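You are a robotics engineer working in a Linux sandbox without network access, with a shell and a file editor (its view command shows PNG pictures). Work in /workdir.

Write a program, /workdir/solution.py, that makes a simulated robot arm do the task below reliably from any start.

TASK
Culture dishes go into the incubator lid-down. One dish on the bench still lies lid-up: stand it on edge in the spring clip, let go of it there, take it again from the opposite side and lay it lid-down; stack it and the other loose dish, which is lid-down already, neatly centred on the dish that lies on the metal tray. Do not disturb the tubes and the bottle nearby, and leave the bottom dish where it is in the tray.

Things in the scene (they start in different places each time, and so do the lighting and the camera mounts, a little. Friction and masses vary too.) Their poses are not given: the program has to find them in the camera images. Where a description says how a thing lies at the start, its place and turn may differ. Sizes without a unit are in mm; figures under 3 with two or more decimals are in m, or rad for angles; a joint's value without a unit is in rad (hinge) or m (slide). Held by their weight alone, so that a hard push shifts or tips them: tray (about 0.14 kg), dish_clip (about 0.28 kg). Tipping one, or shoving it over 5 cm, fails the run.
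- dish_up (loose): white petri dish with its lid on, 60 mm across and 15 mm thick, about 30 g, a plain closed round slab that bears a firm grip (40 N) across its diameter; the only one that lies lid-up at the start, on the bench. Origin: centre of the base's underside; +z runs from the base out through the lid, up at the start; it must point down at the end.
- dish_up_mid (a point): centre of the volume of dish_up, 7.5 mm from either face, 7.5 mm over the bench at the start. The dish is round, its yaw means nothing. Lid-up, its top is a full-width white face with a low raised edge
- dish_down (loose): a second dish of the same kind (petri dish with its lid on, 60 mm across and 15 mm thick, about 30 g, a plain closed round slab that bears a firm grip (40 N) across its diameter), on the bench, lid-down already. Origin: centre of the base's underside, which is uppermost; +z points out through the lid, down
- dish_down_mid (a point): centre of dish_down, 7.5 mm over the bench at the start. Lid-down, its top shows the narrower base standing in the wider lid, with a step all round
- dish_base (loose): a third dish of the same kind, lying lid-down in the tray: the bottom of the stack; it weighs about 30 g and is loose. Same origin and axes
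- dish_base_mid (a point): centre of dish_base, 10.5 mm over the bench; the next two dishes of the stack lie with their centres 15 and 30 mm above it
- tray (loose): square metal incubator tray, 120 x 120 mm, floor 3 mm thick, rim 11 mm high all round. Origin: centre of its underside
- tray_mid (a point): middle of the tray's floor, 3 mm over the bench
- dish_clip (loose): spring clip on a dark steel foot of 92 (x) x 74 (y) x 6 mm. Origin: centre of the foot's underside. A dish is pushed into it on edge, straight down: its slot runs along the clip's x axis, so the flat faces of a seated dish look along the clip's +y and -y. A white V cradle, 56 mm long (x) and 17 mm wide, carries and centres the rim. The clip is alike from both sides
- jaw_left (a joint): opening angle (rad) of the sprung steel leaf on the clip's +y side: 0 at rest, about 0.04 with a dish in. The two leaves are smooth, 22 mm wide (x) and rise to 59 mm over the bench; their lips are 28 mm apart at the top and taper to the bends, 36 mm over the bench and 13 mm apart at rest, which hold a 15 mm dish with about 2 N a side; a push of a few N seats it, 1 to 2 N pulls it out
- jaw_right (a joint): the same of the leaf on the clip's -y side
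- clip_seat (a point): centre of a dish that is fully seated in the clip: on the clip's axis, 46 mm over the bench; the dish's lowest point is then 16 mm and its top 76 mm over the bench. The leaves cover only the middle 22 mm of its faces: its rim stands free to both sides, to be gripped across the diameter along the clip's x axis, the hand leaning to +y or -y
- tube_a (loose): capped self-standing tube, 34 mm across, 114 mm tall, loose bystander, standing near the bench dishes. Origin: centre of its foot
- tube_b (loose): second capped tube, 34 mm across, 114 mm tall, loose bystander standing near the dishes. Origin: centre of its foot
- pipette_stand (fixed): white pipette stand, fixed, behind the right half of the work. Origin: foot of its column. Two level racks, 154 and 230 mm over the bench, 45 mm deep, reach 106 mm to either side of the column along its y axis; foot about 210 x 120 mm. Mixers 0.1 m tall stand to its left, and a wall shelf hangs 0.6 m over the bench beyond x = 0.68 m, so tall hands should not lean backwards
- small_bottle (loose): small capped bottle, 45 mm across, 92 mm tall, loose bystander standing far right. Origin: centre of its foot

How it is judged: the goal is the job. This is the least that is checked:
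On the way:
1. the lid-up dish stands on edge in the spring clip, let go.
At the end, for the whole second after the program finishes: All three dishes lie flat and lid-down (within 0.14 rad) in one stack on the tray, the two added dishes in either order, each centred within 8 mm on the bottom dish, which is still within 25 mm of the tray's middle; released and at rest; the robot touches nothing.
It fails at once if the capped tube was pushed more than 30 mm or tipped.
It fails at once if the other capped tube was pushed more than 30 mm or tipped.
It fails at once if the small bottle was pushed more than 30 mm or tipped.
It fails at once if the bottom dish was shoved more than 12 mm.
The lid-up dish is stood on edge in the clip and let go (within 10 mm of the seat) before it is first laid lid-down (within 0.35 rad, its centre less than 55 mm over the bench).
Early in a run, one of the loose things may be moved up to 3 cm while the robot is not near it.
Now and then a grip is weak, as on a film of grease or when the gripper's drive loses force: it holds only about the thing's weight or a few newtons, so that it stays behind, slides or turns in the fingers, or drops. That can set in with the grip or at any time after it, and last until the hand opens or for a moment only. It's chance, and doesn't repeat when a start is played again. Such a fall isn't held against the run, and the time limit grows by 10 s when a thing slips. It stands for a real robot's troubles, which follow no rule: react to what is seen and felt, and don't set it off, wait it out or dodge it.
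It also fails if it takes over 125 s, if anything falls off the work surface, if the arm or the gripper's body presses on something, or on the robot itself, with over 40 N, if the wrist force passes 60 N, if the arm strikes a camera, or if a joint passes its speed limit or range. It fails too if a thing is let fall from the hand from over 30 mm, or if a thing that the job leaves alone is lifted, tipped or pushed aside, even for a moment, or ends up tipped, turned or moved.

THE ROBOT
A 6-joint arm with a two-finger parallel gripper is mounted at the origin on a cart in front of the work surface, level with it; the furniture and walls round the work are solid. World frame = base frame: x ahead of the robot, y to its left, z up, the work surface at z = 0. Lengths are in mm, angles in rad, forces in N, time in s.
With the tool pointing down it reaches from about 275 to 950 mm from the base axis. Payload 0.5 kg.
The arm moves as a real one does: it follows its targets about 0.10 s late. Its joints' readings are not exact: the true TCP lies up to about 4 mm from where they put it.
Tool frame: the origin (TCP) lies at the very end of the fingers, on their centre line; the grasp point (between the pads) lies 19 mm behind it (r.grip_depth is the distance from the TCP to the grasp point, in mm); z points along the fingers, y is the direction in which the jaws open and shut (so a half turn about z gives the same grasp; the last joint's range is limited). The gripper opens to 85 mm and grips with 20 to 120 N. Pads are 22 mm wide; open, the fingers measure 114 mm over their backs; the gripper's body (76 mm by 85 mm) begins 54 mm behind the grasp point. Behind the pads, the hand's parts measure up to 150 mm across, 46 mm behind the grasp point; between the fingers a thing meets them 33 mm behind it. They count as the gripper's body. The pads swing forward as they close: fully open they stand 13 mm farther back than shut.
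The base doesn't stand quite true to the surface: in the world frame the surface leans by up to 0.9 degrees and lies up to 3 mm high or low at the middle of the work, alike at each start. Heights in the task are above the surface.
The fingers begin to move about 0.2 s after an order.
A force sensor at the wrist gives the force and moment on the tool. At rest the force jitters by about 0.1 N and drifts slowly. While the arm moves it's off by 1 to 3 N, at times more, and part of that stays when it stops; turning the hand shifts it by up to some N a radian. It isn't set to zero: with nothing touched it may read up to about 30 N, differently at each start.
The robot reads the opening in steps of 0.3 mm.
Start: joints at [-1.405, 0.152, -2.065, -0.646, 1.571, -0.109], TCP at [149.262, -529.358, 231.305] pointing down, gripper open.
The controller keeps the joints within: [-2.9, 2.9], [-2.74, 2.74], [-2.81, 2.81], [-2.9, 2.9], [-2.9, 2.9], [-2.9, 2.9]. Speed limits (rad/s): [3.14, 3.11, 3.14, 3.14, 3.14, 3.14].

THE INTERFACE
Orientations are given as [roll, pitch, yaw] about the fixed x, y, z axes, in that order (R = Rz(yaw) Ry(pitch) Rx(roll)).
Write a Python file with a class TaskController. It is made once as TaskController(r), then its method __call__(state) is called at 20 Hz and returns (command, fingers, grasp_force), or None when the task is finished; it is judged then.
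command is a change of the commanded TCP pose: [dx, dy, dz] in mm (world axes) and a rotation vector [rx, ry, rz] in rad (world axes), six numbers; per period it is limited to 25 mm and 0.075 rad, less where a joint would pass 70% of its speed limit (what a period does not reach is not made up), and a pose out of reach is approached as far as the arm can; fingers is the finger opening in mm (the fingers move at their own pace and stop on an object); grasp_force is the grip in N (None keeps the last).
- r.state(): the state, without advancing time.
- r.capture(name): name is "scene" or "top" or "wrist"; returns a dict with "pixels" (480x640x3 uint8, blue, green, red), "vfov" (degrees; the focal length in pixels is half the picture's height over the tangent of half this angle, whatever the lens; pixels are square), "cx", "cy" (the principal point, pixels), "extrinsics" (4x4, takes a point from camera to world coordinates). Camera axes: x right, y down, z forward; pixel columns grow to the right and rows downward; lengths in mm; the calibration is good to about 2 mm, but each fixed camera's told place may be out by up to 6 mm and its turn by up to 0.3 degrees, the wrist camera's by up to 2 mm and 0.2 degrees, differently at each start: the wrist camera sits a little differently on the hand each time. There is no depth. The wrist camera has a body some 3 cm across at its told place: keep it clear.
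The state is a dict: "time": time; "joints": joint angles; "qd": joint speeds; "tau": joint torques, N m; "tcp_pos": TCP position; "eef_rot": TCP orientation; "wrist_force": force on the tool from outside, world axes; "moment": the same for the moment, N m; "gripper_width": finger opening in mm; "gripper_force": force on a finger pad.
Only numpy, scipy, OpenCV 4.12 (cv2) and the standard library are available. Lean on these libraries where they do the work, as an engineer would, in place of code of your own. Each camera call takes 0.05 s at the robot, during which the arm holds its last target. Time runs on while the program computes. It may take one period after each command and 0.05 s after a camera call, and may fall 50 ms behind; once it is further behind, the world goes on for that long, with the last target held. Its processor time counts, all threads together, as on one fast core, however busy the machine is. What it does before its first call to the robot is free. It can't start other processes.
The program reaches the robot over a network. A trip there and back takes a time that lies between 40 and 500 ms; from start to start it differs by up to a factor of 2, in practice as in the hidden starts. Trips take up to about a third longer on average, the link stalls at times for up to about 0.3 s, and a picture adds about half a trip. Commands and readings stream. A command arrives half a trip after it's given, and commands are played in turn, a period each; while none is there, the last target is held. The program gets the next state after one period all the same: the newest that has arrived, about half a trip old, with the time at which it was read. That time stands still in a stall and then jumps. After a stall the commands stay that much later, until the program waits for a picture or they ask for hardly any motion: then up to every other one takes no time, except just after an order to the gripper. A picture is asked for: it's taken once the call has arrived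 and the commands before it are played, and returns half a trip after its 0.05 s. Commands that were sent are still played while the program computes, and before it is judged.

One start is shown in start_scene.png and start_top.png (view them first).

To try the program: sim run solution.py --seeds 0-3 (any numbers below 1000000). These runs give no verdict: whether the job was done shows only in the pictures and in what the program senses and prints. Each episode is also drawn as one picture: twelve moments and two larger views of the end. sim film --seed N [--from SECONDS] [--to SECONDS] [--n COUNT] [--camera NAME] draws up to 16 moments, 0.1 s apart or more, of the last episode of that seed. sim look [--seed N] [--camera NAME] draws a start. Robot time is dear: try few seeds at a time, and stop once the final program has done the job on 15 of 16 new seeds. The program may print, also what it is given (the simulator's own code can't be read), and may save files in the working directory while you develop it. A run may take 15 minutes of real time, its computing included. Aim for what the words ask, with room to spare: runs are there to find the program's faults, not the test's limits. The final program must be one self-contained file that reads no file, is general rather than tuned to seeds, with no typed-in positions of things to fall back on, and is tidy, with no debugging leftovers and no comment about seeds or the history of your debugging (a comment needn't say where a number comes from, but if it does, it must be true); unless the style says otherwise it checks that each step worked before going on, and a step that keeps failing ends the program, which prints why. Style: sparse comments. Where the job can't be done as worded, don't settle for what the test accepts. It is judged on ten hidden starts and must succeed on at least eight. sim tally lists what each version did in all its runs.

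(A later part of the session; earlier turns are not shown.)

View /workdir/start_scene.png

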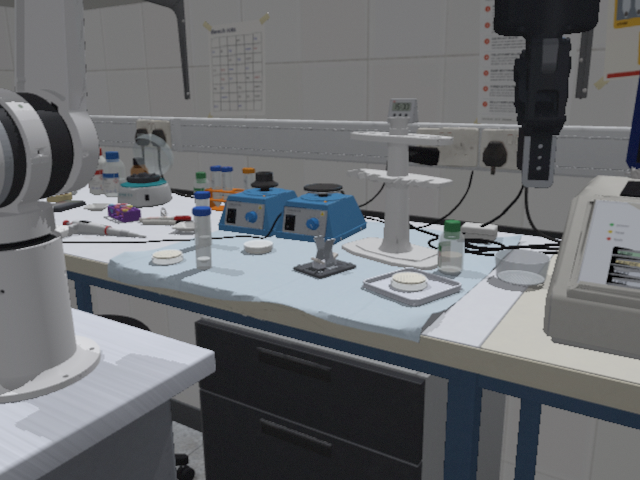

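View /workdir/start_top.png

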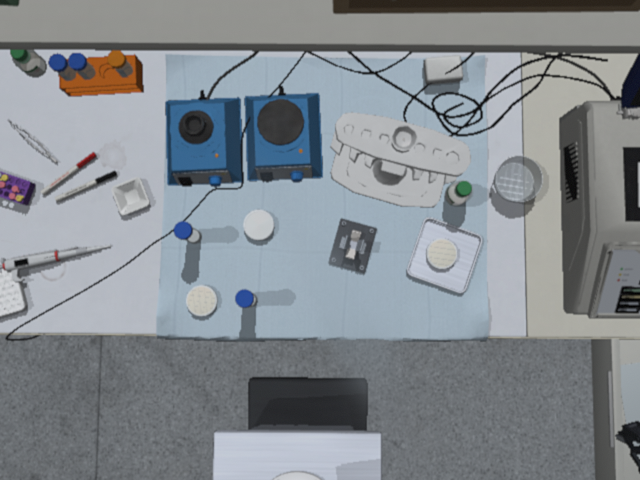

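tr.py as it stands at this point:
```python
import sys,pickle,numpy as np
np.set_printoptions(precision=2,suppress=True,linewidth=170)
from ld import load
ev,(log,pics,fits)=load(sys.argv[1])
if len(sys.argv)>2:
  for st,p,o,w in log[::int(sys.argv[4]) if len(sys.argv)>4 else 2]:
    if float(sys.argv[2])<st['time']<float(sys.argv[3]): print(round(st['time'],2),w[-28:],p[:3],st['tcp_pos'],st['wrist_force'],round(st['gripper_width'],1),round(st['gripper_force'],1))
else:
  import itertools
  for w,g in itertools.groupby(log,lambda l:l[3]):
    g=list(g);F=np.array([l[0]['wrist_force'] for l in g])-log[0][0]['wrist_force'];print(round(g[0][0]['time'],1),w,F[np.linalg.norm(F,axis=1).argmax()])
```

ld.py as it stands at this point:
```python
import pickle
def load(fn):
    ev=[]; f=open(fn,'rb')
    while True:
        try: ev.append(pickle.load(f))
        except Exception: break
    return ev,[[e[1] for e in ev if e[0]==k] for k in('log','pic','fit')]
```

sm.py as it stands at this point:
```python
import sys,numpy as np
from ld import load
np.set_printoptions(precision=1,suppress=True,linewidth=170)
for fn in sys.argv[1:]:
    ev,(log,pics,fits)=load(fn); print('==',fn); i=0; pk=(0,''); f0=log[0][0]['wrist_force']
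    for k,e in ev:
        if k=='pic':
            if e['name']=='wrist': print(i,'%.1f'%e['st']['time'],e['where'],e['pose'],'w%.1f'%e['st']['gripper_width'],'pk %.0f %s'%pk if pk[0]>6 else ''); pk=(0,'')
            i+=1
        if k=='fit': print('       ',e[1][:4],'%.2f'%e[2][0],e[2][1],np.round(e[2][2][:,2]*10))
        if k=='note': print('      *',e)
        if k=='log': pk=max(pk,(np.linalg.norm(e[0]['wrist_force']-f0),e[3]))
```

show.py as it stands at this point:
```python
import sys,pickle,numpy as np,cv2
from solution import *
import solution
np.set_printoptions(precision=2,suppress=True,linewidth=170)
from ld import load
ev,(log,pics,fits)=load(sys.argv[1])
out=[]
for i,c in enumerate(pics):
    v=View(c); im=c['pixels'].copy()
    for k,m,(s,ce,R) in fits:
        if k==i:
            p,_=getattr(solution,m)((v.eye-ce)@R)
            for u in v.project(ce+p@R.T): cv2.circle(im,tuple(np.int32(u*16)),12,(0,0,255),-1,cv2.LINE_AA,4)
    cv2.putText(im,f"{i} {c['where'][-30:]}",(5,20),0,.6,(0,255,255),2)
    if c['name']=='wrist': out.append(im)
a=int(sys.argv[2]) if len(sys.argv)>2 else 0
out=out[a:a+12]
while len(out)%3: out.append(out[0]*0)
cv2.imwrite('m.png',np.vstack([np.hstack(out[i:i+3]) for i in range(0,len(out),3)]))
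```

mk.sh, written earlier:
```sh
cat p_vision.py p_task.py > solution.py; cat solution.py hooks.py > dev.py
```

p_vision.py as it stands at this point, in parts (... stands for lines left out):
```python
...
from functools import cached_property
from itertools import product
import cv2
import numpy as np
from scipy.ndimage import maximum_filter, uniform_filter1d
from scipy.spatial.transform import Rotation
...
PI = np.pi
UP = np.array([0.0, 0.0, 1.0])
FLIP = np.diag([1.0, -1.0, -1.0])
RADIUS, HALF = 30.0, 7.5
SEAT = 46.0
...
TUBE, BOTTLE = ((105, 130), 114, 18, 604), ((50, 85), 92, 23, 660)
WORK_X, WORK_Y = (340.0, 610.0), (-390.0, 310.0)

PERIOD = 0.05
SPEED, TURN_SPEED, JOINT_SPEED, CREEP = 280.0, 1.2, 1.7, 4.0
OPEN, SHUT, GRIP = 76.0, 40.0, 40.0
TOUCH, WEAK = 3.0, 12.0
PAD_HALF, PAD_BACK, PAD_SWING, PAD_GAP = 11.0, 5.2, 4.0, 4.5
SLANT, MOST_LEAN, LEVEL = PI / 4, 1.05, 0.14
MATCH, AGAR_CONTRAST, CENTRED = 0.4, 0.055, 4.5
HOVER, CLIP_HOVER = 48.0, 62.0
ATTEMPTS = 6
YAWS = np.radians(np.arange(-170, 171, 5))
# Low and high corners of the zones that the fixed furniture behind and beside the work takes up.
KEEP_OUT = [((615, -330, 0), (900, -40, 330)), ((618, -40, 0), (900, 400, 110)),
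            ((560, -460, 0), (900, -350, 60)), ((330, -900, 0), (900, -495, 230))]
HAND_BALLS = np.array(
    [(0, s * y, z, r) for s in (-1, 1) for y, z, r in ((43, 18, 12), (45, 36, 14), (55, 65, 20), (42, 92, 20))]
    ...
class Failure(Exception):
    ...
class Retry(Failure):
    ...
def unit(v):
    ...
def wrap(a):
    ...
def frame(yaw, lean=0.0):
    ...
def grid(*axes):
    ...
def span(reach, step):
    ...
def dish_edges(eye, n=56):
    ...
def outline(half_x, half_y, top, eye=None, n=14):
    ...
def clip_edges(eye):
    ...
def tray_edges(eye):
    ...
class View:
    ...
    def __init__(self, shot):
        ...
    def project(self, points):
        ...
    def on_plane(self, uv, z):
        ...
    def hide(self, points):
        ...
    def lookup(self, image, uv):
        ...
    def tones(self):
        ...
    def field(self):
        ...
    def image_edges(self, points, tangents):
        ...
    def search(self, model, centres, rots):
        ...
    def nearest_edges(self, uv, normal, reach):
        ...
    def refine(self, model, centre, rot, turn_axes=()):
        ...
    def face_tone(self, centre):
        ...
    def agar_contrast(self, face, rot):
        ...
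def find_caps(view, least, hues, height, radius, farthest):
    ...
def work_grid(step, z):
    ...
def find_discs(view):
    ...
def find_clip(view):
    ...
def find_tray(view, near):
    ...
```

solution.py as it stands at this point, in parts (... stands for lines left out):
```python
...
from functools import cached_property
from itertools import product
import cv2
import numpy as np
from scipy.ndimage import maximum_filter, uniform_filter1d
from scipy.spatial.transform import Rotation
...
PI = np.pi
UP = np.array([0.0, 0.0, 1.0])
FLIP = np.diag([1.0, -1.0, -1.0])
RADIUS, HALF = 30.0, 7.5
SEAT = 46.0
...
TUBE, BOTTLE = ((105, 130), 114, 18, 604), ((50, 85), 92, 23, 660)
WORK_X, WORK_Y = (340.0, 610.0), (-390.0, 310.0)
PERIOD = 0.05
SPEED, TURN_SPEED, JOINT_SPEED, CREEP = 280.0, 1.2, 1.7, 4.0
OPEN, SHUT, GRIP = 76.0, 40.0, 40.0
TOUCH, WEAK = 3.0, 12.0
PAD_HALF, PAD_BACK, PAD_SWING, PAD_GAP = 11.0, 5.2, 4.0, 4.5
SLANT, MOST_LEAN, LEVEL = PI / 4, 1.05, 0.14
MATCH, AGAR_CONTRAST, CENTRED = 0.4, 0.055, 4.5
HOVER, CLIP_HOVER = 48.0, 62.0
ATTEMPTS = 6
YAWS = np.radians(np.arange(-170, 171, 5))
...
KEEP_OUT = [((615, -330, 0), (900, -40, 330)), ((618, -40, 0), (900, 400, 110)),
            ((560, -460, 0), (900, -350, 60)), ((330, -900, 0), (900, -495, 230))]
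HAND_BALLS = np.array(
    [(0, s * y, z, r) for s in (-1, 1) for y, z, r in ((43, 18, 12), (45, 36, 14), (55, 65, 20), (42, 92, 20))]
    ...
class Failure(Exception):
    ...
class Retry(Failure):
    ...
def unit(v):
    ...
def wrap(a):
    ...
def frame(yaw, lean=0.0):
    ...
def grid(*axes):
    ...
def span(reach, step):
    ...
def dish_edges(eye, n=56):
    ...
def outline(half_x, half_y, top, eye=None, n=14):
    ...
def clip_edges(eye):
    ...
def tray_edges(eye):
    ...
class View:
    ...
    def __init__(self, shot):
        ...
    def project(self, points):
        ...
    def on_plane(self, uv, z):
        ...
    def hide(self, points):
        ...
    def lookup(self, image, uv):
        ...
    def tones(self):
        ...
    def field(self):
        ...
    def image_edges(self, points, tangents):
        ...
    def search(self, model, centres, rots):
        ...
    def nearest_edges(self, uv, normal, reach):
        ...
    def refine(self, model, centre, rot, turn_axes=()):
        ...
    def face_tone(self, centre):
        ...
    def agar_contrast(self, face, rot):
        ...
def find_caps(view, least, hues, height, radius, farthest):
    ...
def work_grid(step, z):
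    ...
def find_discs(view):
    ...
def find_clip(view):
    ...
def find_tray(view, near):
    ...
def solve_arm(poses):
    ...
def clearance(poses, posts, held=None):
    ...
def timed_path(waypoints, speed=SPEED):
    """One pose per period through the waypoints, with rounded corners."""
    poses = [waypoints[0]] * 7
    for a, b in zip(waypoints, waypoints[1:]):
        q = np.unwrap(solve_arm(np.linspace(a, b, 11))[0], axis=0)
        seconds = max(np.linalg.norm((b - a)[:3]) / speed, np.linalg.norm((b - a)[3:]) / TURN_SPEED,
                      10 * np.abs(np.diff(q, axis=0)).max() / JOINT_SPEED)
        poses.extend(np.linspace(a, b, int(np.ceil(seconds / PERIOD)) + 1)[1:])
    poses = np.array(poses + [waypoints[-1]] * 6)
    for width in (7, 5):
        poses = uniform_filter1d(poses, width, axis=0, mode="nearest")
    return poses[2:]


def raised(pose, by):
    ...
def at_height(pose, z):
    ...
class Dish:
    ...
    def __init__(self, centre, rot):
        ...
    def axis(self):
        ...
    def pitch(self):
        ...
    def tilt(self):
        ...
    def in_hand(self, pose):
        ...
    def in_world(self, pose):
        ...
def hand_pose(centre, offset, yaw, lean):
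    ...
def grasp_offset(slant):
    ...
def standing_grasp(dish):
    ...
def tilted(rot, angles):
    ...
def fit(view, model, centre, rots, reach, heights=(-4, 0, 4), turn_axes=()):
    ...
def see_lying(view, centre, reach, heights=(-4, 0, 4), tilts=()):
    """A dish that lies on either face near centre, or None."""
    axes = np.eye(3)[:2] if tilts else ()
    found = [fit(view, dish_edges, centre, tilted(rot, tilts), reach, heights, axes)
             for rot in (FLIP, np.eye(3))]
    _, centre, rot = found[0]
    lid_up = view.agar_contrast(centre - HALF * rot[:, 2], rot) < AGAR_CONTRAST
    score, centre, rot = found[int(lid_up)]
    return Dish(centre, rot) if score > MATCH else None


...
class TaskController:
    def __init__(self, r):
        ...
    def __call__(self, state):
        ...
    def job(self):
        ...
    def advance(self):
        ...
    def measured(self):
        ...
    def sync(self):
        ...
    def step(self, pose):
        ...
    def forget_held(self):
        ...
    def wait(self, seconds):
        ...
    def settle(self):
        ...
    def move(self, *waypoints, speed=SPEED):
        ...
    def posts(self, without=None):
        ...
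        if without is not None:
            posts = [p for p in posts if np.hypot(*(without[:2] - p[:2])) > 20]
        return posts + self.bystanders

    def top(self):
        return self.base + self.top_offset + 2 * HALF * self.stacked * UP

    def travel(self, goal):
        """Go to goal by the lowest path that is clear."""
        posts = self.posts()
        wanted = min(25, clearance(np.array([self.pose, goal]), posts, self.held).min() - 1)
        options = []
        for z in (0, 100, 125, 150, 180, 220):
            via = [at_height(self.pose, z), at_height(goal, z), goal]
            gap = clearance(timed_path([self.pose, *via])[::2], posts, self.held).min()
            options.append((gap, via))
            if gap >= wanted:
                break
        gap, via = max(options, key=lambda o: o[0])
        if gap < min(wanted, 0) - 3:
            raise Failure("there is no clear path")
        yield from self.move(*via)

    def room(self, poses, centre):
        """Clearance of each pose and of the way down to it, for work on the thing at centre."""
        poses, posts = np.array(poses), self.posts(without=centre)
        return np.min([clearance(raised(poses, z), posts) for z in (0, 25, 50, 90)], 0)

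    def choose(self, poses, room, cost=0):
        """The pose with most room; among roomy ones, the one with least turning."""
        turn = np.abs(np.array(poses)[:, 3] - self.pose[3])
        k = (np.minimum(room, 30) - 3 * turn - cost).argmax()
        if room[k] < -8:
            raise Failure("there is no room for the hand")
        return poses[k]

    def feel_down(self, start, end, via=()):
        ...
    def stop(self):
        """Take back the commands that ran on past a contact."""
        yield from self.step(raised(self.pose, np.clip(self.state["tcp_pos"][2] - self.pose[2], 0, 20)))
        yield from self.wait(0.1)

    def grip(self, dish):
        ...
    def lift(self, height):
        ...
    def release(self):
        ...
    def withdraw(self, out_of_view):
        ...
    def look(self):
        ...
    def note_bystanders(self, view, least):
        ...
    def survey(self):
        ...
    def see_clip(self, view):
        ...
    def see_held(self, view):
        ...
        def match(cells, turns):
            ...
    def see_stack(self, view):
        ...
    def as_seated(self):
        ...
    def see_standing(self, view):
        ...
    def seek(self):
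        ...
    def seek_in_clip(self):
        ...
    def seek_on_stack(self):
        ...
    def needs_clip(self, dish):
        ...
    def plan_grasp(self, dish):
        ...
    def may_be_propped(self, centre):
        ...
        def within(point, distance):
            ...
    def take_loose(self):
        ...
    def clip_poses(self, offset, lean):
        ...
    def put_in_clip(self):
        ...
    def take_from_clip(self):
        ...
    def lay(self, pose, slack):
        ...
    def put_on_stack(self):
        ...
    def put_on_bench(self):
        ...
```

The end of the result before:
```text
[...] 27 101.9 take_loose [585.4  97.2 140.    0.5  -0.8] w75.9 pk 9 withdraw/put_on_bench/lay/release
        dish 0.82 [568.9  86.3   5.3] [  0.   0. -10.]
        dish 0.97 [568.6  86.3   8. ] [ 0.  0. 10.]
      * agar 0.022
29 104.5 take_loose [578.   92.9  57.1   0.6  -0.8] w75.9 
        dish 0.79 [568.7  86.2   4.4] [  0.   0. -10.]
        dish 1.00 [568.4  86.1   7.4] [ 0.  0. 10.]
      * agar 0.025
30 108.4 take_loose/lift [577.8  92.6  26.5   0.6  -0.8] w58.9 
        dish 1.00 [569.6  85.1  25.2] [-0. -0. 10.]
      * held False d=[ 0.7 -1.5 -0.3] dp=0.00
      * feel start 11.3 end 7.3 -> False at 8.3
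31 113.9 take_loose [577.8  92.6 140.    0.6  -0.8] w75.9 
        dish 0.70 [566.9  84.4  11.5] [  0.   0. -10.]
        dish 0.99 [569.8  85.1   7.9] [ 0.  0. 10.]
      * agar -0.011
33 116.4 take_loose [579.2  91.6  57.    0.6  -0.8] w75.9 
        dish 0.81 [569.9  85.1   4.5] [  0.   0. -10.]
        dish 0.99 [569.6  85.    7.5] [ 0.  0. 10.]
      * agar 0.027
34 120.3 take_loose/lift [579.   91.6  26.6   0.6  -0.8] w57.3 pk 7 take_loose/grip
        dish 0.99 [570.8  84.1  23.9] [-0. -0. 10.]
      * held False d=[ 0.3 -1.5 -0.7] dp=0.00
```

```bash
cd /workdir; python3 tr.py d/run_1799220127_631.pkl 29 38 6; cat > t5.py <<'E'
from solution import *
from ld import load
np.set_printoptions(precision=2,suppress=True,linewidth=170)
log,pics,fits=load('d/run_1799220127_904.pkl')[1]
class R:
    def __init__(s,c): s.c=c
    def state(s): return s.c['st']
    def capture(s,n): return s.c
t=TaskController(R(pics[0])); t.survey(); t.loose=[]; t.stacked=1; t.pose=pics[10]['pose']; t.held=Dish(*pics[10]['held'])
print(t.bystanders,t.clip)
for g in t.clip_poses(t.held.centre,SLANT):
  g=raised(g,62); print(g,solve_arm(g[None])[0],clearance(g[None],t.posts(),t.held))
  P=timed_path([t.pose,at_height(t.pose,150),at_height(g,150),g])[::6]
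  print(np.c_[P,solve_arm(P)[0],clearance(P,t.posts(),t.held)])
E
python3 t5.py
```

```text
29.35 put_in_clip/travel/move [515.53 140.63  27.74] [515.88 141.12  25.79] [  5.09 -17.22   1.32] 57.3 42.6
29.67 put_in_clip/travel/move [515.46 139.04  63.17] [515.85 141.07  25.81] [  4.95 -17.45   1.09] 57.3 42.6
29.97 put_in_clip/travel/move [513.53  97.4   98.6 ] [515.35 140.84  39.  ] [  5.41 -17.78   1.34] 58.9 12.7
30.27 put_in_clip/travel/move [509.75  15.71 100.  ] [514.8  126.34  87.82] [  5.43 -16.72   2.83] 58.9 12.7
30.56 put_in_clip/travel/move [505.9  -67.57 100.  ] [511.74  58.11 100.55] [  6.39 -17.47   2.63] 58.9 12.7
30.86 put_in_clip/travel/move [ 502.05 -150.85  100.  ] [504.21 -25.16  98.37] [  5.2  -19.93   3.6 ] 58.9 12.7
31.17 put_in_clip/travel/move [ 498.21 -233.74   99.91] [ 500.88 -109.92  100.24] [  5.01 -18.45   3.15] 58.9 12.7
31.44 put_in_clip/travel/move [ 495.81 -285.69   97.85] [ 498.29 -185.9   102.16] [  4.59 -16.99   2.46] 58.9 12.7
31.77 put_in_clip/look/wait [ 495.62 -289.65   96.99] [ 495.17 -267.23  100.84] [  4.77 -20.03   2.02] 58.9 12.7
32.55 put_in_clip/feel_down/move [ 495.5  -289.65   96.63] [ 495.87 -288.87   96.72] [  5.08 -17.35   1.35] 58.9 12.7
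32.84 put_in_clip/feel_down/move [ 493.9  -289.56   82.8 ] [ 495.97 -289.15   96.65] [  5.26 -17.69   1.8 ] 58.9 12.7
33.15 put_in_clip/feel_down/move [ 493.39 -289.54   55.1 ] [ 496.47 -290.34   93.37] [  5.42 -18.52   2.48] 58.9 12.7
33.44 put_in_clip/feel_down/move [ 493.39 -289.54   49.17] [ 494.3  -289.21   66.81] [  5.68 -17.94   0.59] 58.9 12.7
33.74 put_in_clip/feel_down [ 493.39 -289.54   47.43] [ 493.8  -289.     49.26] [  5.33 -18.21   2.17] 57.3 42.7
34.05 put_in_clip/feel_down [ 493.39 -289.54   41.71] [ 493.89 -289.34   48.81] [  4.6  -18.45   2.78] 57.3 42.6
34.35 put_in_clip/feel_down [ 493.39 -289.54   39.1 ] [ 493.81 -289.28   44.14] [  5.88 -18.98   2.75] 57.3 42.7
34.64 put_in_clip/feel_down [ 493.39 -289.54   37.9 ] [ 493.66 -289.09   39.31] [  5.39 -18.59   2.54] 57.3 42.7
34.95 put_in_clip/feel_down [ 493.39 -289.54   36.7 ] [ 493.74 -289.16   38.15] [  4.74 -18.84   2.75] 57.3 42.7
35.25 put_in_clip/release [ 493.39 -289.54   37.89] [ 493.89 -289.35   37.53] [  3.4  -19.45   9.23] 57.3 43.1
35.53 put_in_clip/release [ 493.39 -289.54   37.89] [ 493.92 -289.37   37.25] [  2.73 -19.39  10.75] 57.3 43.1
35.85 put_in_clip/move [ 493.39 -289.54   39.37] [ 493.62 -289.06   36.99] [  4.94 -18.34   2.02] 75.6 0.0
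36.15 put_in_clip/move [ 493.39 -289.54   70.94] [ 493.61 -289.03   36.98] [  5.01 -18.23   1.82] 75.9 0.0
36.45 put_in_clip/move [ 493.39 -289.54   89.89] [ 491.45 -286.86   47.97] [  5.   -18.08   1.84] 75.9 0.0
36.75 take_from_clip/travel/move [ 493.4  -289.44   90.09] [ 493.91 -289.36   87.24] [  4.9  -18.61   2.64] 75.9 0.0
37.05 take_from_clip/travel/move [ 493.46 -288.96   91.09] [ 494.54 -290.87   89.99] [  6.   -18.41   1.99] 75.9 0.0
37.35 take_from_clip/travel/move [ 493.53 -288.38   92.29] [ 494.32 -293.16   90.62] [  7.14 -17.     2.24] 75.9 0.0
37.62 take_from_clip/travel/move [ 493.59 -287.8    93.49] [ 494.41 -292.06   92.86] [  4.08 -17.73   2.64] 75.9 0.0
37.95 take_from_clip/travel/move [ 493.66 -287.23   94.67] [ 495.56 -291.88   97.72] [  4.88 -17.53   2.83] 75.9 0.0
[(np.float64(562.3220336764659), np.float64(210.5635338543061), 18, 114), (np.float64(379.3816896248301), np.float64(144.43407319386296), 18, 114), (np.float64(623.4344777778792), np.float64(-293.3739831985642), 23, 92)] [array([ 516., -282.,    0.]), array([[ 0.98, -0.2 ,  0.  ],
       [ 0.2 ,  0.98,  0.  ],
       [-0.  ,  0.  ,  1.  ]])]
[ 515.59 -283.25   97.25   -1.37    0.79] [[-0.76  0.64 -1.63 -0.02  1.99  0.46]] [16.37]
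[[ 468.62  182.42   27.04    1.92   -0.79   -0.04    0.6    -2.22   -0.89    2.28   -2.09   20.44]
 [ 468.62  182.42   57.97    1.92   -0.79   -0.04    0.51   -2.23   -0.81    2.28   -2.09   20.44]
 [ 469.06  178.05  128.46    1.89   -0.77   -0.04    0.33   -2.23   -0.65    2.28   -2.06   32.76]
 [ 472.47  144.25  150.      1.65   -0.66   -0.09    0.24   -2.33   -0.87    2.22   -1.79   49.32]
 [ 477.09   98.44  150.      1.33   -0.5    -0.14    0.22   -2.41   -1.12    2.07   -1.45   61.08]
 [ 481.71   52.64  150.      1.     -0.35   -0.16    0.2    -2.43   -1.21    1.89   -1.14   83.02]
 [ 486.33    6.84  150.      0.68   -0.19   -0.17    0.19   -2.4    -1.15    1.72   -0.84   83.83]
 [ 490.95  -38.97  150.      0.36   -0.04   -0.21    0.2    -2.31   -0.97    1.59   -0.57   44.65]
 [ 495.57  -84.77  150.      0.03    0.12   -0.27    0.23   -2.19   -0.73    1.54   -0.3    -2.13]
 [ 500.19 -130.57  150.     -0.29    0.27   -0.36    0.29   -2.04   -0.49    1.55   -0.07  -24.  ]
 [ 504.81 -176.38  150.     -0.62    0.42   -0.47    0.37   -1.88   -0.26    1.63    0.13  -24.  ]
 [ 509.43 -222.18  150.     -0.94    0.58   -0.59    0.46   -1.74   -0.08    1.76    0.29  -14.15]
 [ 513.83 -265.8   146.23   -1.25    0.73   -0.71    0.55   -1.63    0.04    1.92    0.42   15.3 ]
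 [ 515.57 -283.03  110.06   -1.37    0.78   -0.75    0.62   -1.63    0.01    1.99    0.46   16.35]
 [ 515.59 -283.25   97.25   -1.37    0.79   -0.76    0.64   -1.63   -0.02    1.99    0.46   16.37]]
[ 516.41 -280.75   97.25    1.77    0.79] [[-0.39  0.75 -2.22 -1.91  0.94 -2.32]] [19.31]
[[ 468.62  182.42   27.04    1.92   -0.79   -0.04    0.6    -2.22   -0.89    2.28   -2.09   20.44]
 [ 468.62  182.42   57.97    1.92   -0.79   -0.04    0.51   -2.23   -0.81    2.28   -2.09   20.44]
 [ 469.43  174.63  128.46    1.92   -0.76   -0.05    0.33   -2.21   -0.62    2.26   -2.09   33.28]
 [ 475.65  114.3   150.      1.9    -0.55   -0.1     0.23   -2.22   -0.63    2.07   -2.06   67.67]
 [ 484.08   32.57  150.      1.87   -0.28   -0.17    0.19   -2.25   -0.75    1.82   -2.05   75.59]
 [ 492.52  -49.17  150.      1.85    0.     -0.22    0.2    -2.28   -0.91    1.57   -2.07   49.78]
 [ 500.95 -130.9   150.      1.82    0.28   -0.27    0.27   -2.31   -1.15    1.33   -2.11   45.11]
 [ 509.38 -212.64  150.      1.79    0.55   -0.33    0.42   -2.3    -1.47    1.11   -2.2    39.5 ]
 [ 515.6  -272.97  130.78    1.77    0.76   -0.38    0.64   -2.25   -1.8     0.96   -2.31   34.52]
 [ 516.41 -280.75   98.76    1.77    0.79   -0.39    0.75   -2.22   -1.91    0.94   -2.32   20.82]]
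```

```bash
cd /workdir; python3 - <<'E'
s=open('p_task.py').read()
a=s.index("    def travel("); b=s.index("    def room(")
s=s[:a]+'''    def travel(self, goal):
        """Go to goal by the lowest and most direct path that is clear."""
        posts = self.posts()
        wanted = min(25, clearance(np.array([self.pose, goal]), posts, self.held).min() - 1)
        options = []
        for z, inward, turned in product((0, 100, 125, 150, 190), (0, 50, 100), (0.5, 0, 1)):
            first, last = at_height(self.pose, z), at_height(goal, z)
            middle = first + (last - first) * [0.5, 0.5, 0.5, turned, turned] - [inward, 0, 0, 0, 0]
            corners = [self.pose, first, middle, last, goal]
            rough = np.vstack([np.linspace(a, b, 9) for a, b in zip(corners, corners[1:])])
            gap = clearance(rough, posts, self.held).min()
            if gap >= min(wanted, 0) - 3:
                path = timed_path(corners)
                gap = clearance(path, posts, self.held).min()
                options.append((min(gap, wanted) - 2 * PERIOD * len(path), gap, path))
                if gap >= wanted and not inward and turned == 0.5:
                    break
        _, gap, path = max(options, key=lambda o: o[0], default=(0, -99, None))
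        if gap < min(wanted, 0) - 3:
            raise Failure("there is no clear path")
        for pose in path:
            yield from self.step(pose)

'''+s[b:]
s=s.replace('''        poses.extend(np.linspace(a, b, int(np.ceil(seconds / PERIOD)) + 1)[1:])''','''        poses.extend(np.linspace(a, b, int(np.ceil(seconds / PERIOD)) + 1)[1:])''')
open('p_task.py','w').write(s)
s=open('p_vision.py').read()
s=s.replace("0.4, 0.055, 4.5","0.4, 0.06, 4.5")
open('p_vision.py','w').write(s)
E
sh mk.sh; cat > t6.py <<'E'
# planner-only test on random layouts
from solution import *
import time
rng=np.random.default_rng(0); U=rng.uniform
class R:
    def state(s): return dict(eef_rot=[PI,0,-1.296],tcp_pos=np.array([149,-529,231.]))
bad=0; T=[];G=[];C=[]
for n in range(150):
    t=TaskController(R())
    while 1:
        P=np.array([[U(405,480),U(150,235)],[U(480,575),U(60,185)],[U(365,410),U(60,150)],[U(490,585),U(90,250)]])
        if (np.linalg.norm(P[:,None]-P,axis=2)+np.eye(4)*99).min()>74: break
    while 1:
        a,b=np.array([U(420,530),U(-120,-30)]),np.array([U(420,545),U(-310,-200)])
        if np.linalg.norm(a-b)>120:break
    if n%2:a,b=b,a
    while 1:
        bo=np.array([U(550,635),U(-325,-285)])
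        if min(np.linalg.norm(bo-a),np.linalg.norm(bo-b))>90:break
    t.clip=[np.r_[a,0],frame(U(-.27,.27))]; t.base=np.r_[b,10.5]; t.bystanders=[(*p,18,114) for p in P[2:]]+[(*bo,23,92)]
    k=rng.integers(2); t.loose=[Dish([*P[k],7.5],FLIP),Dish([*P[1-k],7.5],np.eye(3))]
    N=[0]; gm=[99]
    def go(g):
        t0=time.time()
        for _ in t.travel(g): N[0]+=1; gm[0]=min(gm[0],clearance(t.pose[None],t.bystanders,t.held)[0]) if N[0]%4==0 else gm[0]
        C.append(time.time()-t0)
    t.state['gripper_width']=58; st=''
    try:
        for j in (0,1):
            st='pick%d'%j; d=t.loose[0]; p,s=t.plan_grasp(d); go(at_height(p,140)); p,s=t.plan_grasp(d); go(raised(p,HOVER)); t.held=d.in_hand(p); t.pose=raised(p,18); del t.loose[0]
            if j:
                st='clip'; poses=t.clip_poses(t.held.centre,SLANT); p=t.choose(poses,np.minimum(t.room(poses,t.clip[0]),t.room(t.clip_poses(grasp_offset(SLANT),-SLANT),t.clip[0])+5)); go(raised(p,62))
                t.last_held=t.standing=t.held.in_world(p); t.held=None; t.pose=raised(p,52); st='retake'; p=standing_grasp(t.as_seated()); go(raised(p,62)); t.held=t.as_seated().in_hand(p); t.standing=None; t.pose=raised(p,55)
            st='stack%d'%j; lean=wrap(PI-t.held.pitch); place=t.top()+15*UP
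            poses=np.array([hand_pose(place,t.held.centre,y,lean) for y in YAWS]); aside=np.interp(lean,[0,.6,.75],[60,45,0])*frame(YAWS)[:,:,0]; hv=raised(poses,56)-np.pad(aside,((0,0),(0,2)))
            go(t.choose(hv,np.minimum(t.room(poses,place),t.room(hv,place)))); t.held=None; t.stacked+=1
            if n%5==0:
                st='park'; keep=t.pose; t.pose=at_height(t.pose,95); go(np.array([290,np.clip(t.pose[1],-200,150),240,np.clip(t.pose[3],-.5,.5),0])); t.pose=keep; t.rot=frame(*keep[3:])
        T.append(N[0]*.05);G.append(gm[0])
    except Failure as e: print(n,st,e,P.round().tolist(),a.round(),b.round(),bo.round(),t.clip[1][1,0].round(2))
print(len(T),np.percentile(T,[0,50,100]),np.percentile(G,[0,10,50]),np.percentile(C,[50,90,100]))
E
python3 t6.py
```

```text
13 clip there is no room for the hand [[469.0, 161.0], [529.0, 109.0], [401.0, 102.0], [559.0, 181.0]] [ 543. -264.] [528. -82.] [ 619. -320.] 0.19
15 clip there is no room for the hand [[437.0, 171.0], [558.0, 141.0], [375.0, 72.0], [502.0, 235.0]] [ 532. -285.] [464. -46.] [ 616. -324.] 0.03
21 clip there is no room for the hand [[411.0, 228.0], [494.0, 72.0], [409.0, 120.0], [559.0, 180.0]] [ 472. -267.] [428. -44.] [ 562. -320.] 0.01
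29 clip there is no room for the hand [[411.0, 163.0], [492.0, 107.0], [376.0, 60.0], [493.0, 248.0]] [ 498. -249.] [ 447. -116.] [ 583. -296.] 0.23
30 clip there is no room for the hand [[461.0, 217.0], [572.0, 64.0], [402.0, 90.0], [553.0, 234.0]] [448. -31.] [ 425. -297.] [ 591. -296.] 0.23
35 clip there is no room for the hand [[409.0, 152.0], [534.0, 158.0], [368.0, 89.0], [526.0, 234.0]] [ 535. -234.] [491. -84.] [ 607. -297.] 0.02
69 clip there is no room for the hand [[456.0, 217.0], [563.0, 68.0], [366.0, 84.0], [521.0, 133.0]] [ 511. -270.] [441. -95.] [ 600. -303.] 0.17
102 pick1 there is no room for the hand [[435.0, 220.0], [571.0, 91.0], [408.0, 102.0], [495.0, 92.0]] [431. -70.] [ 544. -219.] [ 632. -288.] 0.21
109 clip there is no room for the hand [[453.0, 196.0], [571.0, 147.0], [405.0, 123.0], [491.0, 128.0]] [ 510. -246.] [489. -45.] [ 595. -294.] 0.19
110 clip there is no room for the hand [[405.0, 189.0], [545.0, 104.0], [401.0, 61.0], [506.0, 177.0]] [427. -60.] [ 535. -218.] [ 610. -288.] 0.12
130 clip there is no room for the hand [[472.0, 185.0], [562.0, 175.0], [389.0, 69.0], [525.0, 101.0]] [510. -32.] [ 505. -268.] [ 613. -285.] -0.02
143 clip there is no room for the hand [[423.0, 220.0], [558.0, 121.0], [409.0, 102.0], [536.0, 202.0]] [ 538. -210.] [493. -92.] [ 555. -319.] 0.1
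147 clip there is no room for the hand [[409.0, 214.0], [509.0, 110.0], [407.0, 65.0], [535.0, 231.0]] [ 496. -220.] [480. -88.] [ 571. -285.] 0.16
137 [13.5  16.6  23.25] [-7.02186877  1.30307399 17.25396753] [0.00552785 0.02678275 0.07820272]
```

```bash
cd /workdir; mv d/run_* old/; sim run dev.py --seeds 9,10,11,12 | grep -v drawn; python3 sm.py d/run_* | grep -E "==|stack [12]|held True|feel|standing|pk (1[5-9]|[2-9][0-9])"
```

```text
seed 9: ran (56.4 s, 1.41 s of it while the program computed)
  peaks (forces smoothed over 0.04 s; joint_speed as a share of its limit): {'wrist_N': 16.41, 'joint_speed': 0.43}
  printed:
    d/run_1799220280_904.pkl
    Stack finished after 55 s.
seed 10: ran (52.84 s, 1.15 s of it while the program computed)
  peaks (forces smoothed over 0.04 s; joint_speed as a share of its limit): {'wrist_N': 9.44, 'joint_speed': 0.37}
  printed:
    d/run_1799220281_401.pkl
    Stack finished after 51 s.
seed 11: ran (54.16 s, 1.19 s of it while the program computed)
  peaks (forces smoothed over 0.04 s; joint_speed as a share of its limit): {'wrist_N': 14.84, 'joint_speed': 0.4}
  printed:
    d/run_1799220282_251.pkl
    Stack finished after 53 s.
seed 12: ran (84.83 s, 4.41 s of it while the program computed)
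  peaks (forces smoothed over 0.04 s; joint_speed as a share of its limit): {'wrist_N': 14.15, 'joint_speed': 0.48}
  printed:
    d/run_1799220282_600.pkl
    The top dish lies badly, 2.5 mm off centre.
    Stack finished after 83 s.
4 run
== d/run_1799220280_904.pkl
      * feel start 20.2 end 12.2 -> True at 16.3
      * stack 1 base [472.9 -59.6   8.2] off [ 1.9 -0.3  0. ]
      * feel start 37.7 end 29.2 -> True at 35.8
      * standing 0.52 [-0.3 -1.1 -2. ]
      * feel start 45.8 end 37.8 -> True at 42.5
15 54.9 put_on_stack [474.  -48.5  96.6  -1.4   0.8] w75.9 pk 16 put_on_stack/lay/release
      * stack 2 base [472.9 -58.3   9.3] off [ 1.9 -0.3  0. ]
== d/run_1799220281_401.pkl
4 11.1 take_loose/lift [520.   88.7  14.6  -1.   -0. ] w57.9 pk 23 take_loose/grip
      * feel start 17.0 end 9.0 -> True at 13.2
      * stack 1 base [ 476.4 -247.5    6.2] off [ 1.7 -0.8  0. ]
      * feel start 40.1 end 31.6 -> True at 35.9
      * standing 0.51 [-0.4 -0.6 -2. ]
      * feel start 45.0 end 37.0 -> True at 41.9
      * stack 2 base [ 479.5 -249.2    8.5] off [ 1.7 -0.8  0. ]
== d/run_1799220282_251.pkl
      * feel start 17.9 end 9.9 -> True at 13.5
      * stack 1 base [ 447.8 -280.6    6.8] off [ 1.7 -1.2  0. ]
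      * feel start 40.0 end 31.5 -> True at 36.0
      * standing 0.43 [-0.6 -0.4 -0. ]
      * feel start 45.7 end 37.7 -> True at 42.7
15 52.6 put_on_stack [ 452.3 -271.4   95.7   -1.7    0.8] w75.9 pk 15 put_on_stack/lay/release
      * stack 2 base [ 448.6 -279.9    9.1] off [ 1.7 -1.2  0. ]
== d/run_1799220282_600.pkl
      * feel start 21.6 end 13.6 -> True at 17.3
6 21.5 put_on_stack [518.4 -15.2  73.8  -2.2   0. ] w75.9 pk 15 put_on_stack/lay/release
      * stack 1 base [489.7 -72.5   9.5] off [2.4 0.1 0. ]
      * feel start 40.2 end 31.7 -> True at 35.5
      * standing 0.54 [ 0.2  1.5 -2. ]
      * feel start 45.4 end 37.4 -> True at 42.4
      * stack 1 base [489.1 -73.6   9.3] off [2.4 0.1 0. ]
      * feel start 38.0 end 26.0 -> False at 26.9
      * feel start 34.2 end 26.2 -> True at 32.0
      * stack 2 base [489.6 -74.6   8.7] off [2.4 0.1 0. ]
```

```bash
cd /workdir; f=d/run_1799220282_600.pkl; python3 sm.py $f | sed -n '/^14 /,$p'; python3 tr.py $f 46.5 53 3; python3 show.py $f 9
```

View /workdir/m.png

```text
14 54.0 put_on_stack [491.1 -83.7  97.8   1.5   0.8] w57.3 
        dish 0.84 [492.2 -74.9  95.1] [ -0.  -0. -10.]
      * held False d=[-1.3 -0.3 -0.9] dp=0.00
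        dish 0.90 [491.5 -73.5  24.3] [  0.   0. -10.]
      * feel start 45.4 end 37.4 -> True at 42.4
15 59.5 put_on_stack [491.1 -83.7  97.8   1.5   0.8] w75.9 pk 13 put_on_stack/lay/release
        dish 0.82 [490.5 -72.6  39.3] [  0.   0. -10.]
        dish 0.56 [490.4 -71.4  41.4] [ 0.  0. 10.]
      * agar -0.032
      * stack 1 base [489.1 -73.6   9.3] off [2.4 0.1 0. ]
16 62.5 take_loose [491.4 -60.  140.    1.5  -0.8] w75.9 
        dish 0.80 [489.5 -74.1  37.7] [ -0.  -0. -10.]
        dish 0.71 [489.7 -73.7  39.6] [-1. -2. 10.]
      * agar 0.148
18 66.4 take_loose [489.5 -74.1  77.5   1.5   0. ] w75.9 
        dish 0.75 [490.2 -74.4  38.2] [  0.  -1. -10.]
        dish 0.59 [489.8 -70.6  42.4] [-1.  4.  9.]
      * agar 0.147
      * feel start 38.0 end 26.0 -> False at 26.9
19 75.9 take_loose/lift [490.2 -74.4  48.    1.5   0. ] w57.9 pk 10 take_loose/grip
        dish 0.77 [490.5 -73.   56.4] [ -0.  -0. -10.]
      * held False d=[ 1.  -0.9  0.1] dp=0.00
20 77.6 put_on_stack [ 486.3 -132.9   87.1    1.5   -0.1] w57.9 
        dish 0.85 [ 486.  -132.1   95.5] [  0.   1. -10.]
      * held False d=[0.6 0.5 0.1] dp=0.00
        dish 0.68 [492.  -74.5  23.7] [  0.   0. -10.]
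      * feel start 34.2 end 26.2 -> True at 32.0
21 83.3 put_on_stack [ 486.3 -132.9   87.1    1.5   -0.1] w75.9 pk 9 put_on_stack/lay/release
        dish 0.71 [490.  -75.2  38.6] [  0.   0. -10.]
        dish 0.62 [490.  -75.1  40.7] [ 0.  0. 10.]
      * agar 0.135
      * stack 2 base [489.6 -74.6   8.7] off [2.4 0.1 0. ]
46.61 take_from_clip/move [ 514.48 -206.74   87.37] [ 514.54 -204.99   95.85] [ 7.22 24.69 -5.74] 75.9 0.0
46.77 take_from_clip/move [ 514.65 -208.1    76.74] [ 514.58 -205.02   95.86] [ 7.37 24.89 -5.82] 75.9 0.0
46.9 take_from_clip/move [ 514.77 -209.06   65.03] [ 514.48 -204.98   95.31] [ 7.33 24.94 -5.46] 75.9 0.0
47.04 take_from_clip/move [ 514.8  -209.36   53.35] [ 514.43 -205.2    92.16] [ 6.92 24.67 -6.6 ] 75.9 0.0
47.19 take_from_clip/move [ 514.8  -209.38   42.79] [ 514.95 -206.33   85.11] [ 7.12 24.75 -6.66] 75.9 0.0
47.35 take_from_clip/move [ 514.8  -209.38   36.13] [ 514.86 -207.69   73.48] [ 8.14 25.7  -5.87] 75.9 0.0
47.52 take_from_clip/move [ 514.8  -209.38   34.02] [ 515.05 -208.69   60.62] [ 8.08 24.51 -6.32] 75.9 0.0
47.67 take_from_clip/wait [ 514.8  -209.38   33.9 ] [ 515.47 -209.25   49.41] [ 7.29 24.56 -4.89] 75.9 0.0
47.81 take_from_clip/wait [ 514.8  -209.38   33.9 ] [ 515.67 -209.47   40.4 ] [ 7.19 24.62 -6.19] 75.9 0.0
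47.94 take_from_clip/grip [ 514.8  -209.38   33.9 ] [ 515.72 -209.52   35.4 ] [ 7.14 24.78 -6.54] 75.9 0.0
48.12 take_from_clip/grip [ 514.8  -209.38   33.9 ] [ 515.92 -209.71   34.1 ] [ 7.44 25.   -5.81] 75.9 0.0
48.24 take_from_clip/grip [ 514.8  -209.38   33.9 ] [ 515.94 -209.73   34.09] [ 7.38 24.69 -6.16] 75.9 0.0
48.41 take_from_clip/grip [ 514.8  -209.38   33.9 ] [ 515.94 -209.7    34.07] [ 7.26 24.67 -5.9 ] 75.9 0.0
48.57 take_from_clip/grip [ 514.8  -209.38   33.9 ] [ 515.47 -209.26   33.78] [ 7.4  24.8  -5.86] 71.4 0.0
48.71 take_from_clip/grip [ 514.8  -209.38   33.9 ] [ 515.55 -209.32   33.87] [ 5.92 24.38  2.3 ] 57.3 41.2
48.85 take_from_clip/lift/move [ 514.8  -209.38   34.  ] [ 515.56 -209.3    33.86] [ 5.84 24.45  2.48] 57.3 41.2
48.98 take_from_clip/lift/move [ 514.8  -209.38   35.87] [ 515.54 -209.31   33.87] [ 5.85 24.59  2.45] 57.3 41.2
49.16 take_from_clip/lift/move [ 514.8  -209.38   41.76] [ 515.51 -209.3    33.84] [ 5.97 24.39  2.52] 57.3 41.2
49.32 take_from_clip/lift/move [ 514.8  -209.38   51.09] [ 515.52 -209.3    33.85] [ 5.92 24.38  2.58] 57.3 41.2
49.47 take_from_clip/lift/move [ 514.8  -209.38   61.4 ] [ 515.53 -209.28   33.86] [ 5.98 24.4   2.54] 57.3 41.2
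49.61 take_from_clip/lift/move [ 514.8  -209.38   71.72] [ 514.88 -208.89   34.26] [ 7.28 24.44 -6.62] 57.3 42.6
49.74 take_from_clip/lift/move [ 514.8  -209.38   81.05] [ 514.16 -208.33   39.98] [ 6.92 25.06 -7.01] 57.3 42.6
49.92 take_from_clip/lift/move [ 514.8  -209.38   86.94] [ 514.29 -208.44   52.66] [ 6.98 24.72 -6.7 ] 57.3 42.6
50.05 take_from_clip/lift/move [ 514.8  -209.38   88.81] [ 513.93 -208.11   62.32] [ 7.38 24.62 -6.76] 57.3 42.6
50.19 ake_from_clip/lift/look/wait [ 514.8  -209.38   88.9 ] [ 513.23 -207.5    71.58] [ 7.59 24.56 -6.17] 57.3 42.6
50.37 ake_from_clip/lift/look/wait [ 514.8  -209.38   88.9 ] [ 514.43 -208.54   82.52] [ 8.35 24.51 -6.54] 57.3 42.6
51.17 put_on_stack/travel [ 514.71 -208.86   88.94] [ 514.98 -208.96   88.32] [ 7.05 24.56 -6.48] 57.3 42.6
51.31 put_on_stack/travel [ 513.96 -204.89   89.22] [ 515.   -208.95   88.31] [ 7.16 24.48 -6.48] 57.3 42.6
51.48 put_on_stack/travel [ 512.17 -195.4    89.89] [ 515.01 -208.94   88.33] [ 7.18 24.51 -6.43] 57.3 42.6
51.61 put_on_stack/travel [ 509.73 -182.45   90.8 ] [ 515.04 -208.97   88.46] [ 7.03 24.71 -6.44] 57.3 42.6
51.77 put_on_stack/travel [ 507.19 -168.98   91.75] [ 516.53 -211.75   90.27] [ 7.07 23.43 -6.32] 57.3 42.6
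51.9 put_on_stack/travel [ 504.65 -155.52   92.7 ] [ 515.22 -207.38   90.22] [ 8.49 23.68 -6.13] 57.3 42.6
52.06 put_on_stack/travel [ 502.11 -142.05   93.65] [ 512.98 -195.94   91.17] [ 5.86 24.88 -6.5 ] 57.3 42.6
52.23 put_on_stack/travel [ 499.57 -128.59   94.6 ] [ 510.28 -180.52   92.72] [ 7.32 23.49 -4.5 ] 57.3 42.6
52.36 put_on_stack/travel [ 497.03 -115.12   95.55] [ 508.17 -168.3    93.63] [ 6.57 25.42 -6.45] 57.3 42.6
52.52 put_on_stack/travel [ 494.51 -101.79   96.49] [ 505.71 -153.93   94.62] [ 7.64 24.94 -7.03] 57.3 42.6
52.67 put_on_stack/travel [492.43 -90.76  97.27] [ 503.42 -140.17   96.37] [ 7.18 22.98 -5.58] 57.3 42.6
52.82 put_on_stack/travel [491.34 -84.99  97.68] [ 502.2  -127.42  100.17] [ 8.15 25.13 -4.49] 57.3 42.6
52.98 put_on_stack/travel [491.1  -83.71  97.77] [ 499.5  -112.75  100.86] [ 7.34 25.29 -6.38] 57.3 42.6
```

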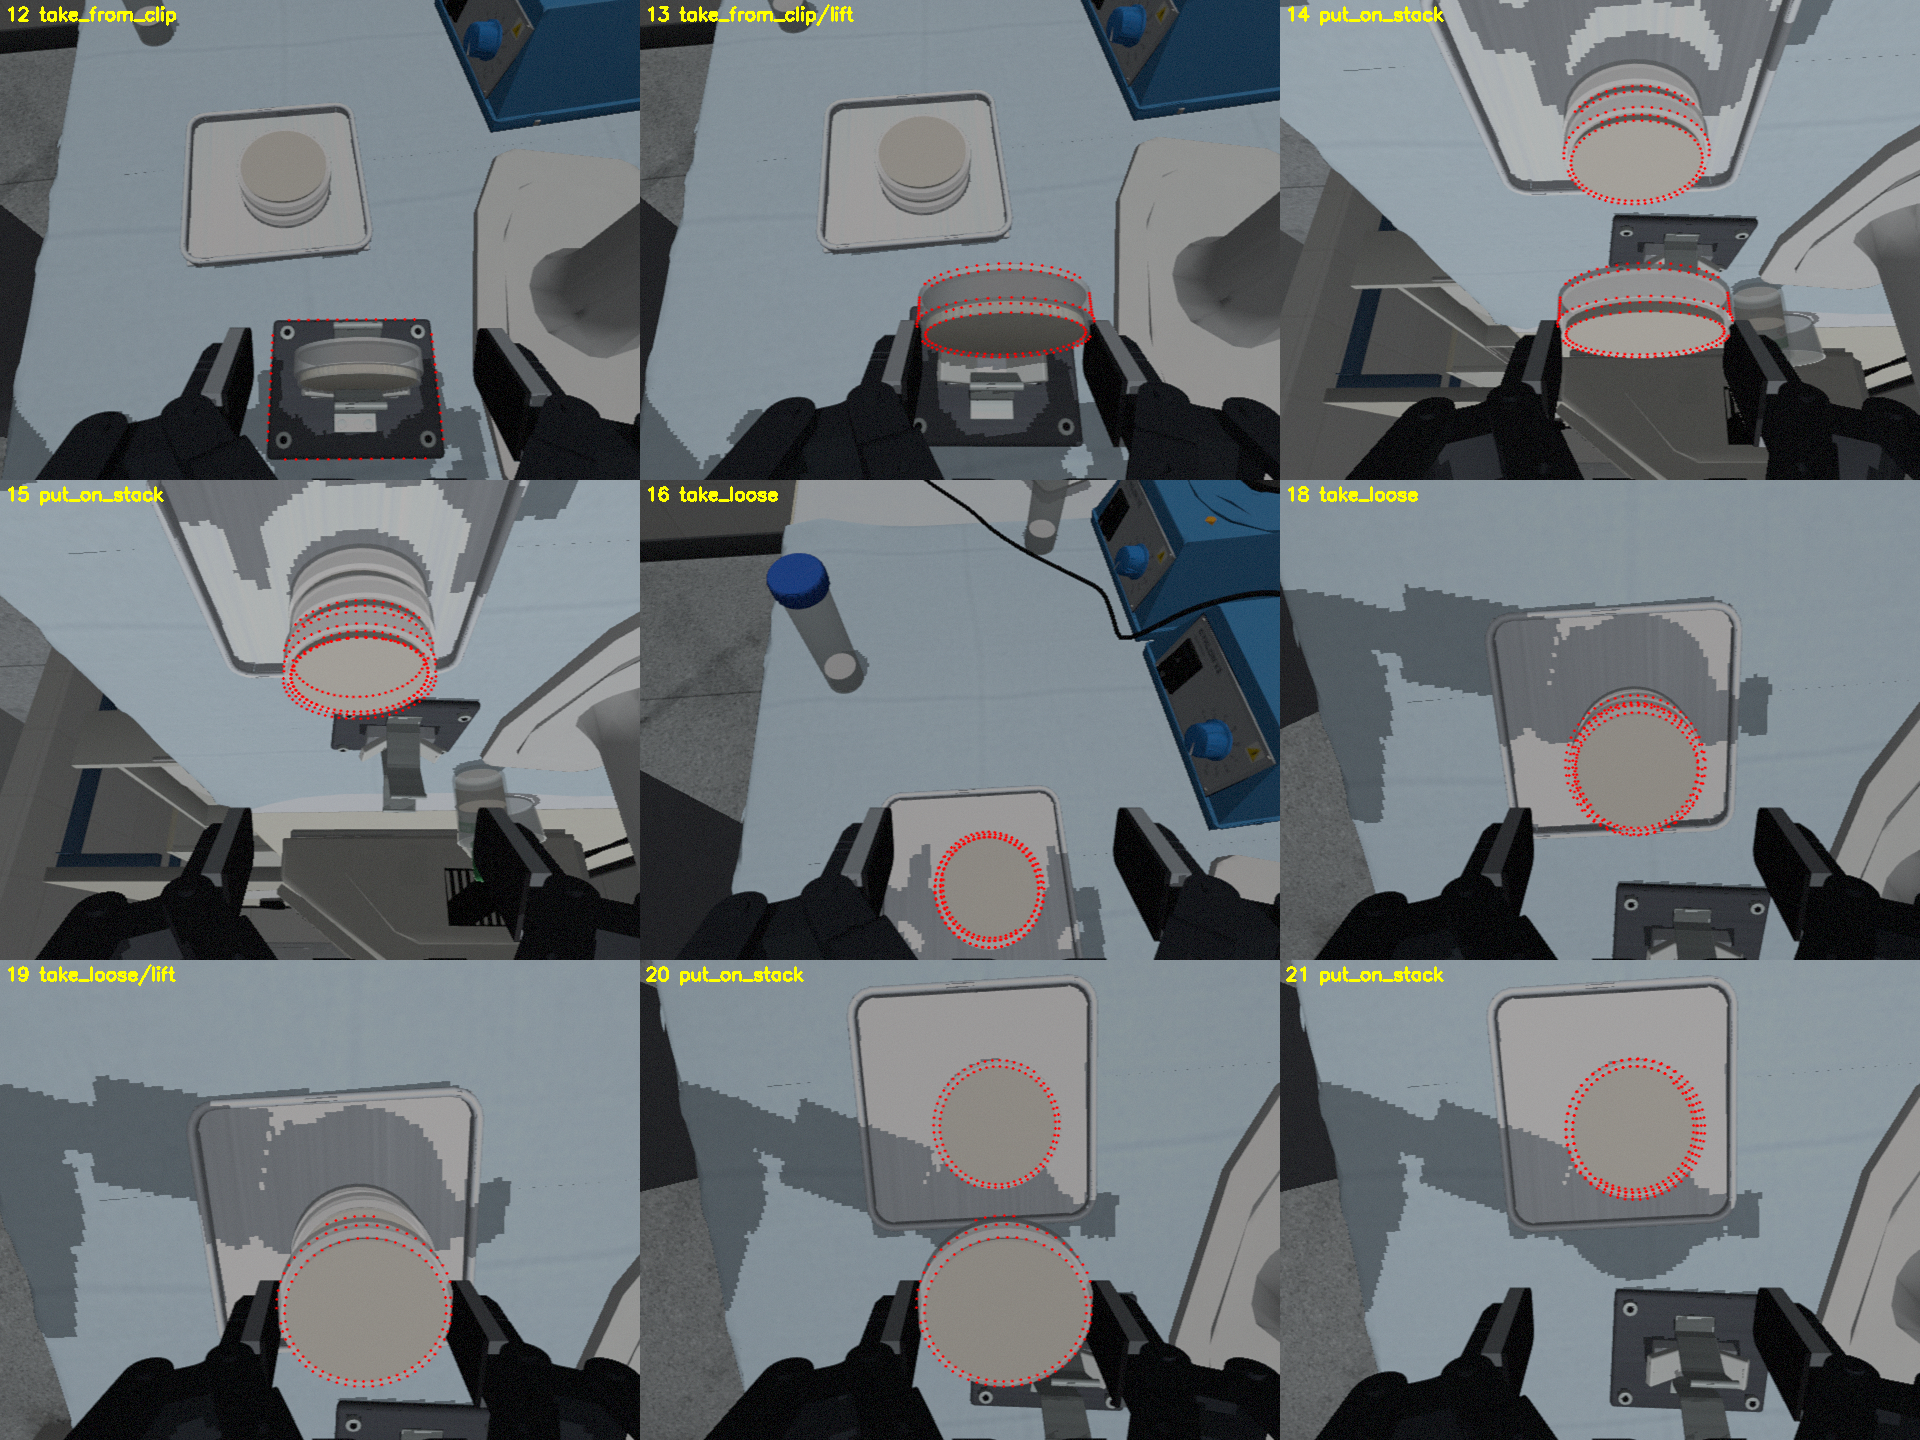

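```bash
cd /workdir; python3 - <<'E'
s=open('p_task.py').read()
s=s.replace('''    lid_up = view.agar_contrast(centre - HALF * rot[:, 2], rot) < AGAR_CONTRAST
''','''    # Colour tells the faces apart when seen from above, shape when seen from the side.
    trust = 10 * max(abs(unit(view.eye - centre) @ rot[:, 2]) - 0.6, 0)
    colour = view.agar_contrast(centre - HALF * rot[:, 2], rot) - AGAR_CONTRAST
    lid_up = found[0][0] - found[1][0] + trust * colour < 0
''')
s=s.replace('''np.clip(self.state["tcp_pos"][2] - self.pose[2], 0, 20)))
        yield from self.wait(0.1)''','''np.clip(self.state["tcp_pos"][2] + 0.8 - self.pose[2], 0, 20)))
        yield from self.wait(0.2)''')
open('p_task.py','w').write(s)
E
sh mk.sh; cat > inj.py <<'E'
_S={'n':0,'c':0,'done':False}
def INJECT(s,out):
    g=s.steps; w=[]
    while g is not None and hasattr(g,'gi_code'): w.append(g.gi_code.co_name); g=g.gi_yieldfrom
    if not _S['done'] and WHERE in w and 'travel' in w and s.stacked==STACKED:
        _S['c']+=1
        if _S['c']>=AFTER: _S['done']=True; _S['n']=5; print('inject at',s.state['time'],s.pose.round(1))
    if _S['n']>0:
        _S['n']-=1; return out[0],66,out[2]
    return out
E
mv d/run_* old/; (cat dev.py inj.py; echo "WHERE,STACKED,AFTER='put_in_clip',1,25") > dev_a.py; (cat dev.py inj.py; echo "WHERE,STACKED,AFTER='put_on_stack',1,22") > dev_b.py; sim run dev_a.py --seeds 13; sim run dev_b.py --seeds 14
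```

```text
seed 13: ran (126.63 s, 7.36 s of it while the program computed)
  peaks (forces smoothed over 0.04 s; joint_speed as a share of its limit): {'wrist_N': 17.56, 'joint_speed': 0.49}
  printed:
    d/run_1799220374_530.pkl
    inject at 32.0583 [ 4.543e+02 -6.740e+01  6.900e+01  1.200e+00  2.000e-01]
    At 33 s: the dish slipped out of the fingers.
    At 55 s: the dish is not held firmly.
    At 68 s: the fingers missed the dish.
    At 85 s: the dish slipped out of the fingers.
    Stack finished after 125 s.
seed 13 drawn, picture: /workdir/pics/film_23_13.png
1 run
seed 14: ran (88.17 s, 3.08 s of it while the program computed)
  peaks (forces smoothed over 0.04 s; joint_speed as a share of its limit): {'wrist_N': 18.01, 'joint_speed': 0.44}
  printed:
    d/run_1799220469_134.pkl
    At 12 s: the dish slipped out of the fingers.
    inject at 58.5333 [ 5.044e+02 -1.353e+02  9.330e+01  1.700e+00  2.000e-01]
    At 60 s: the dish slipped out of the fingers.
    Stack finished after 87 s.
seed 14 drawn, picture: /workdir/pics/film_24_14.png
1 run
```

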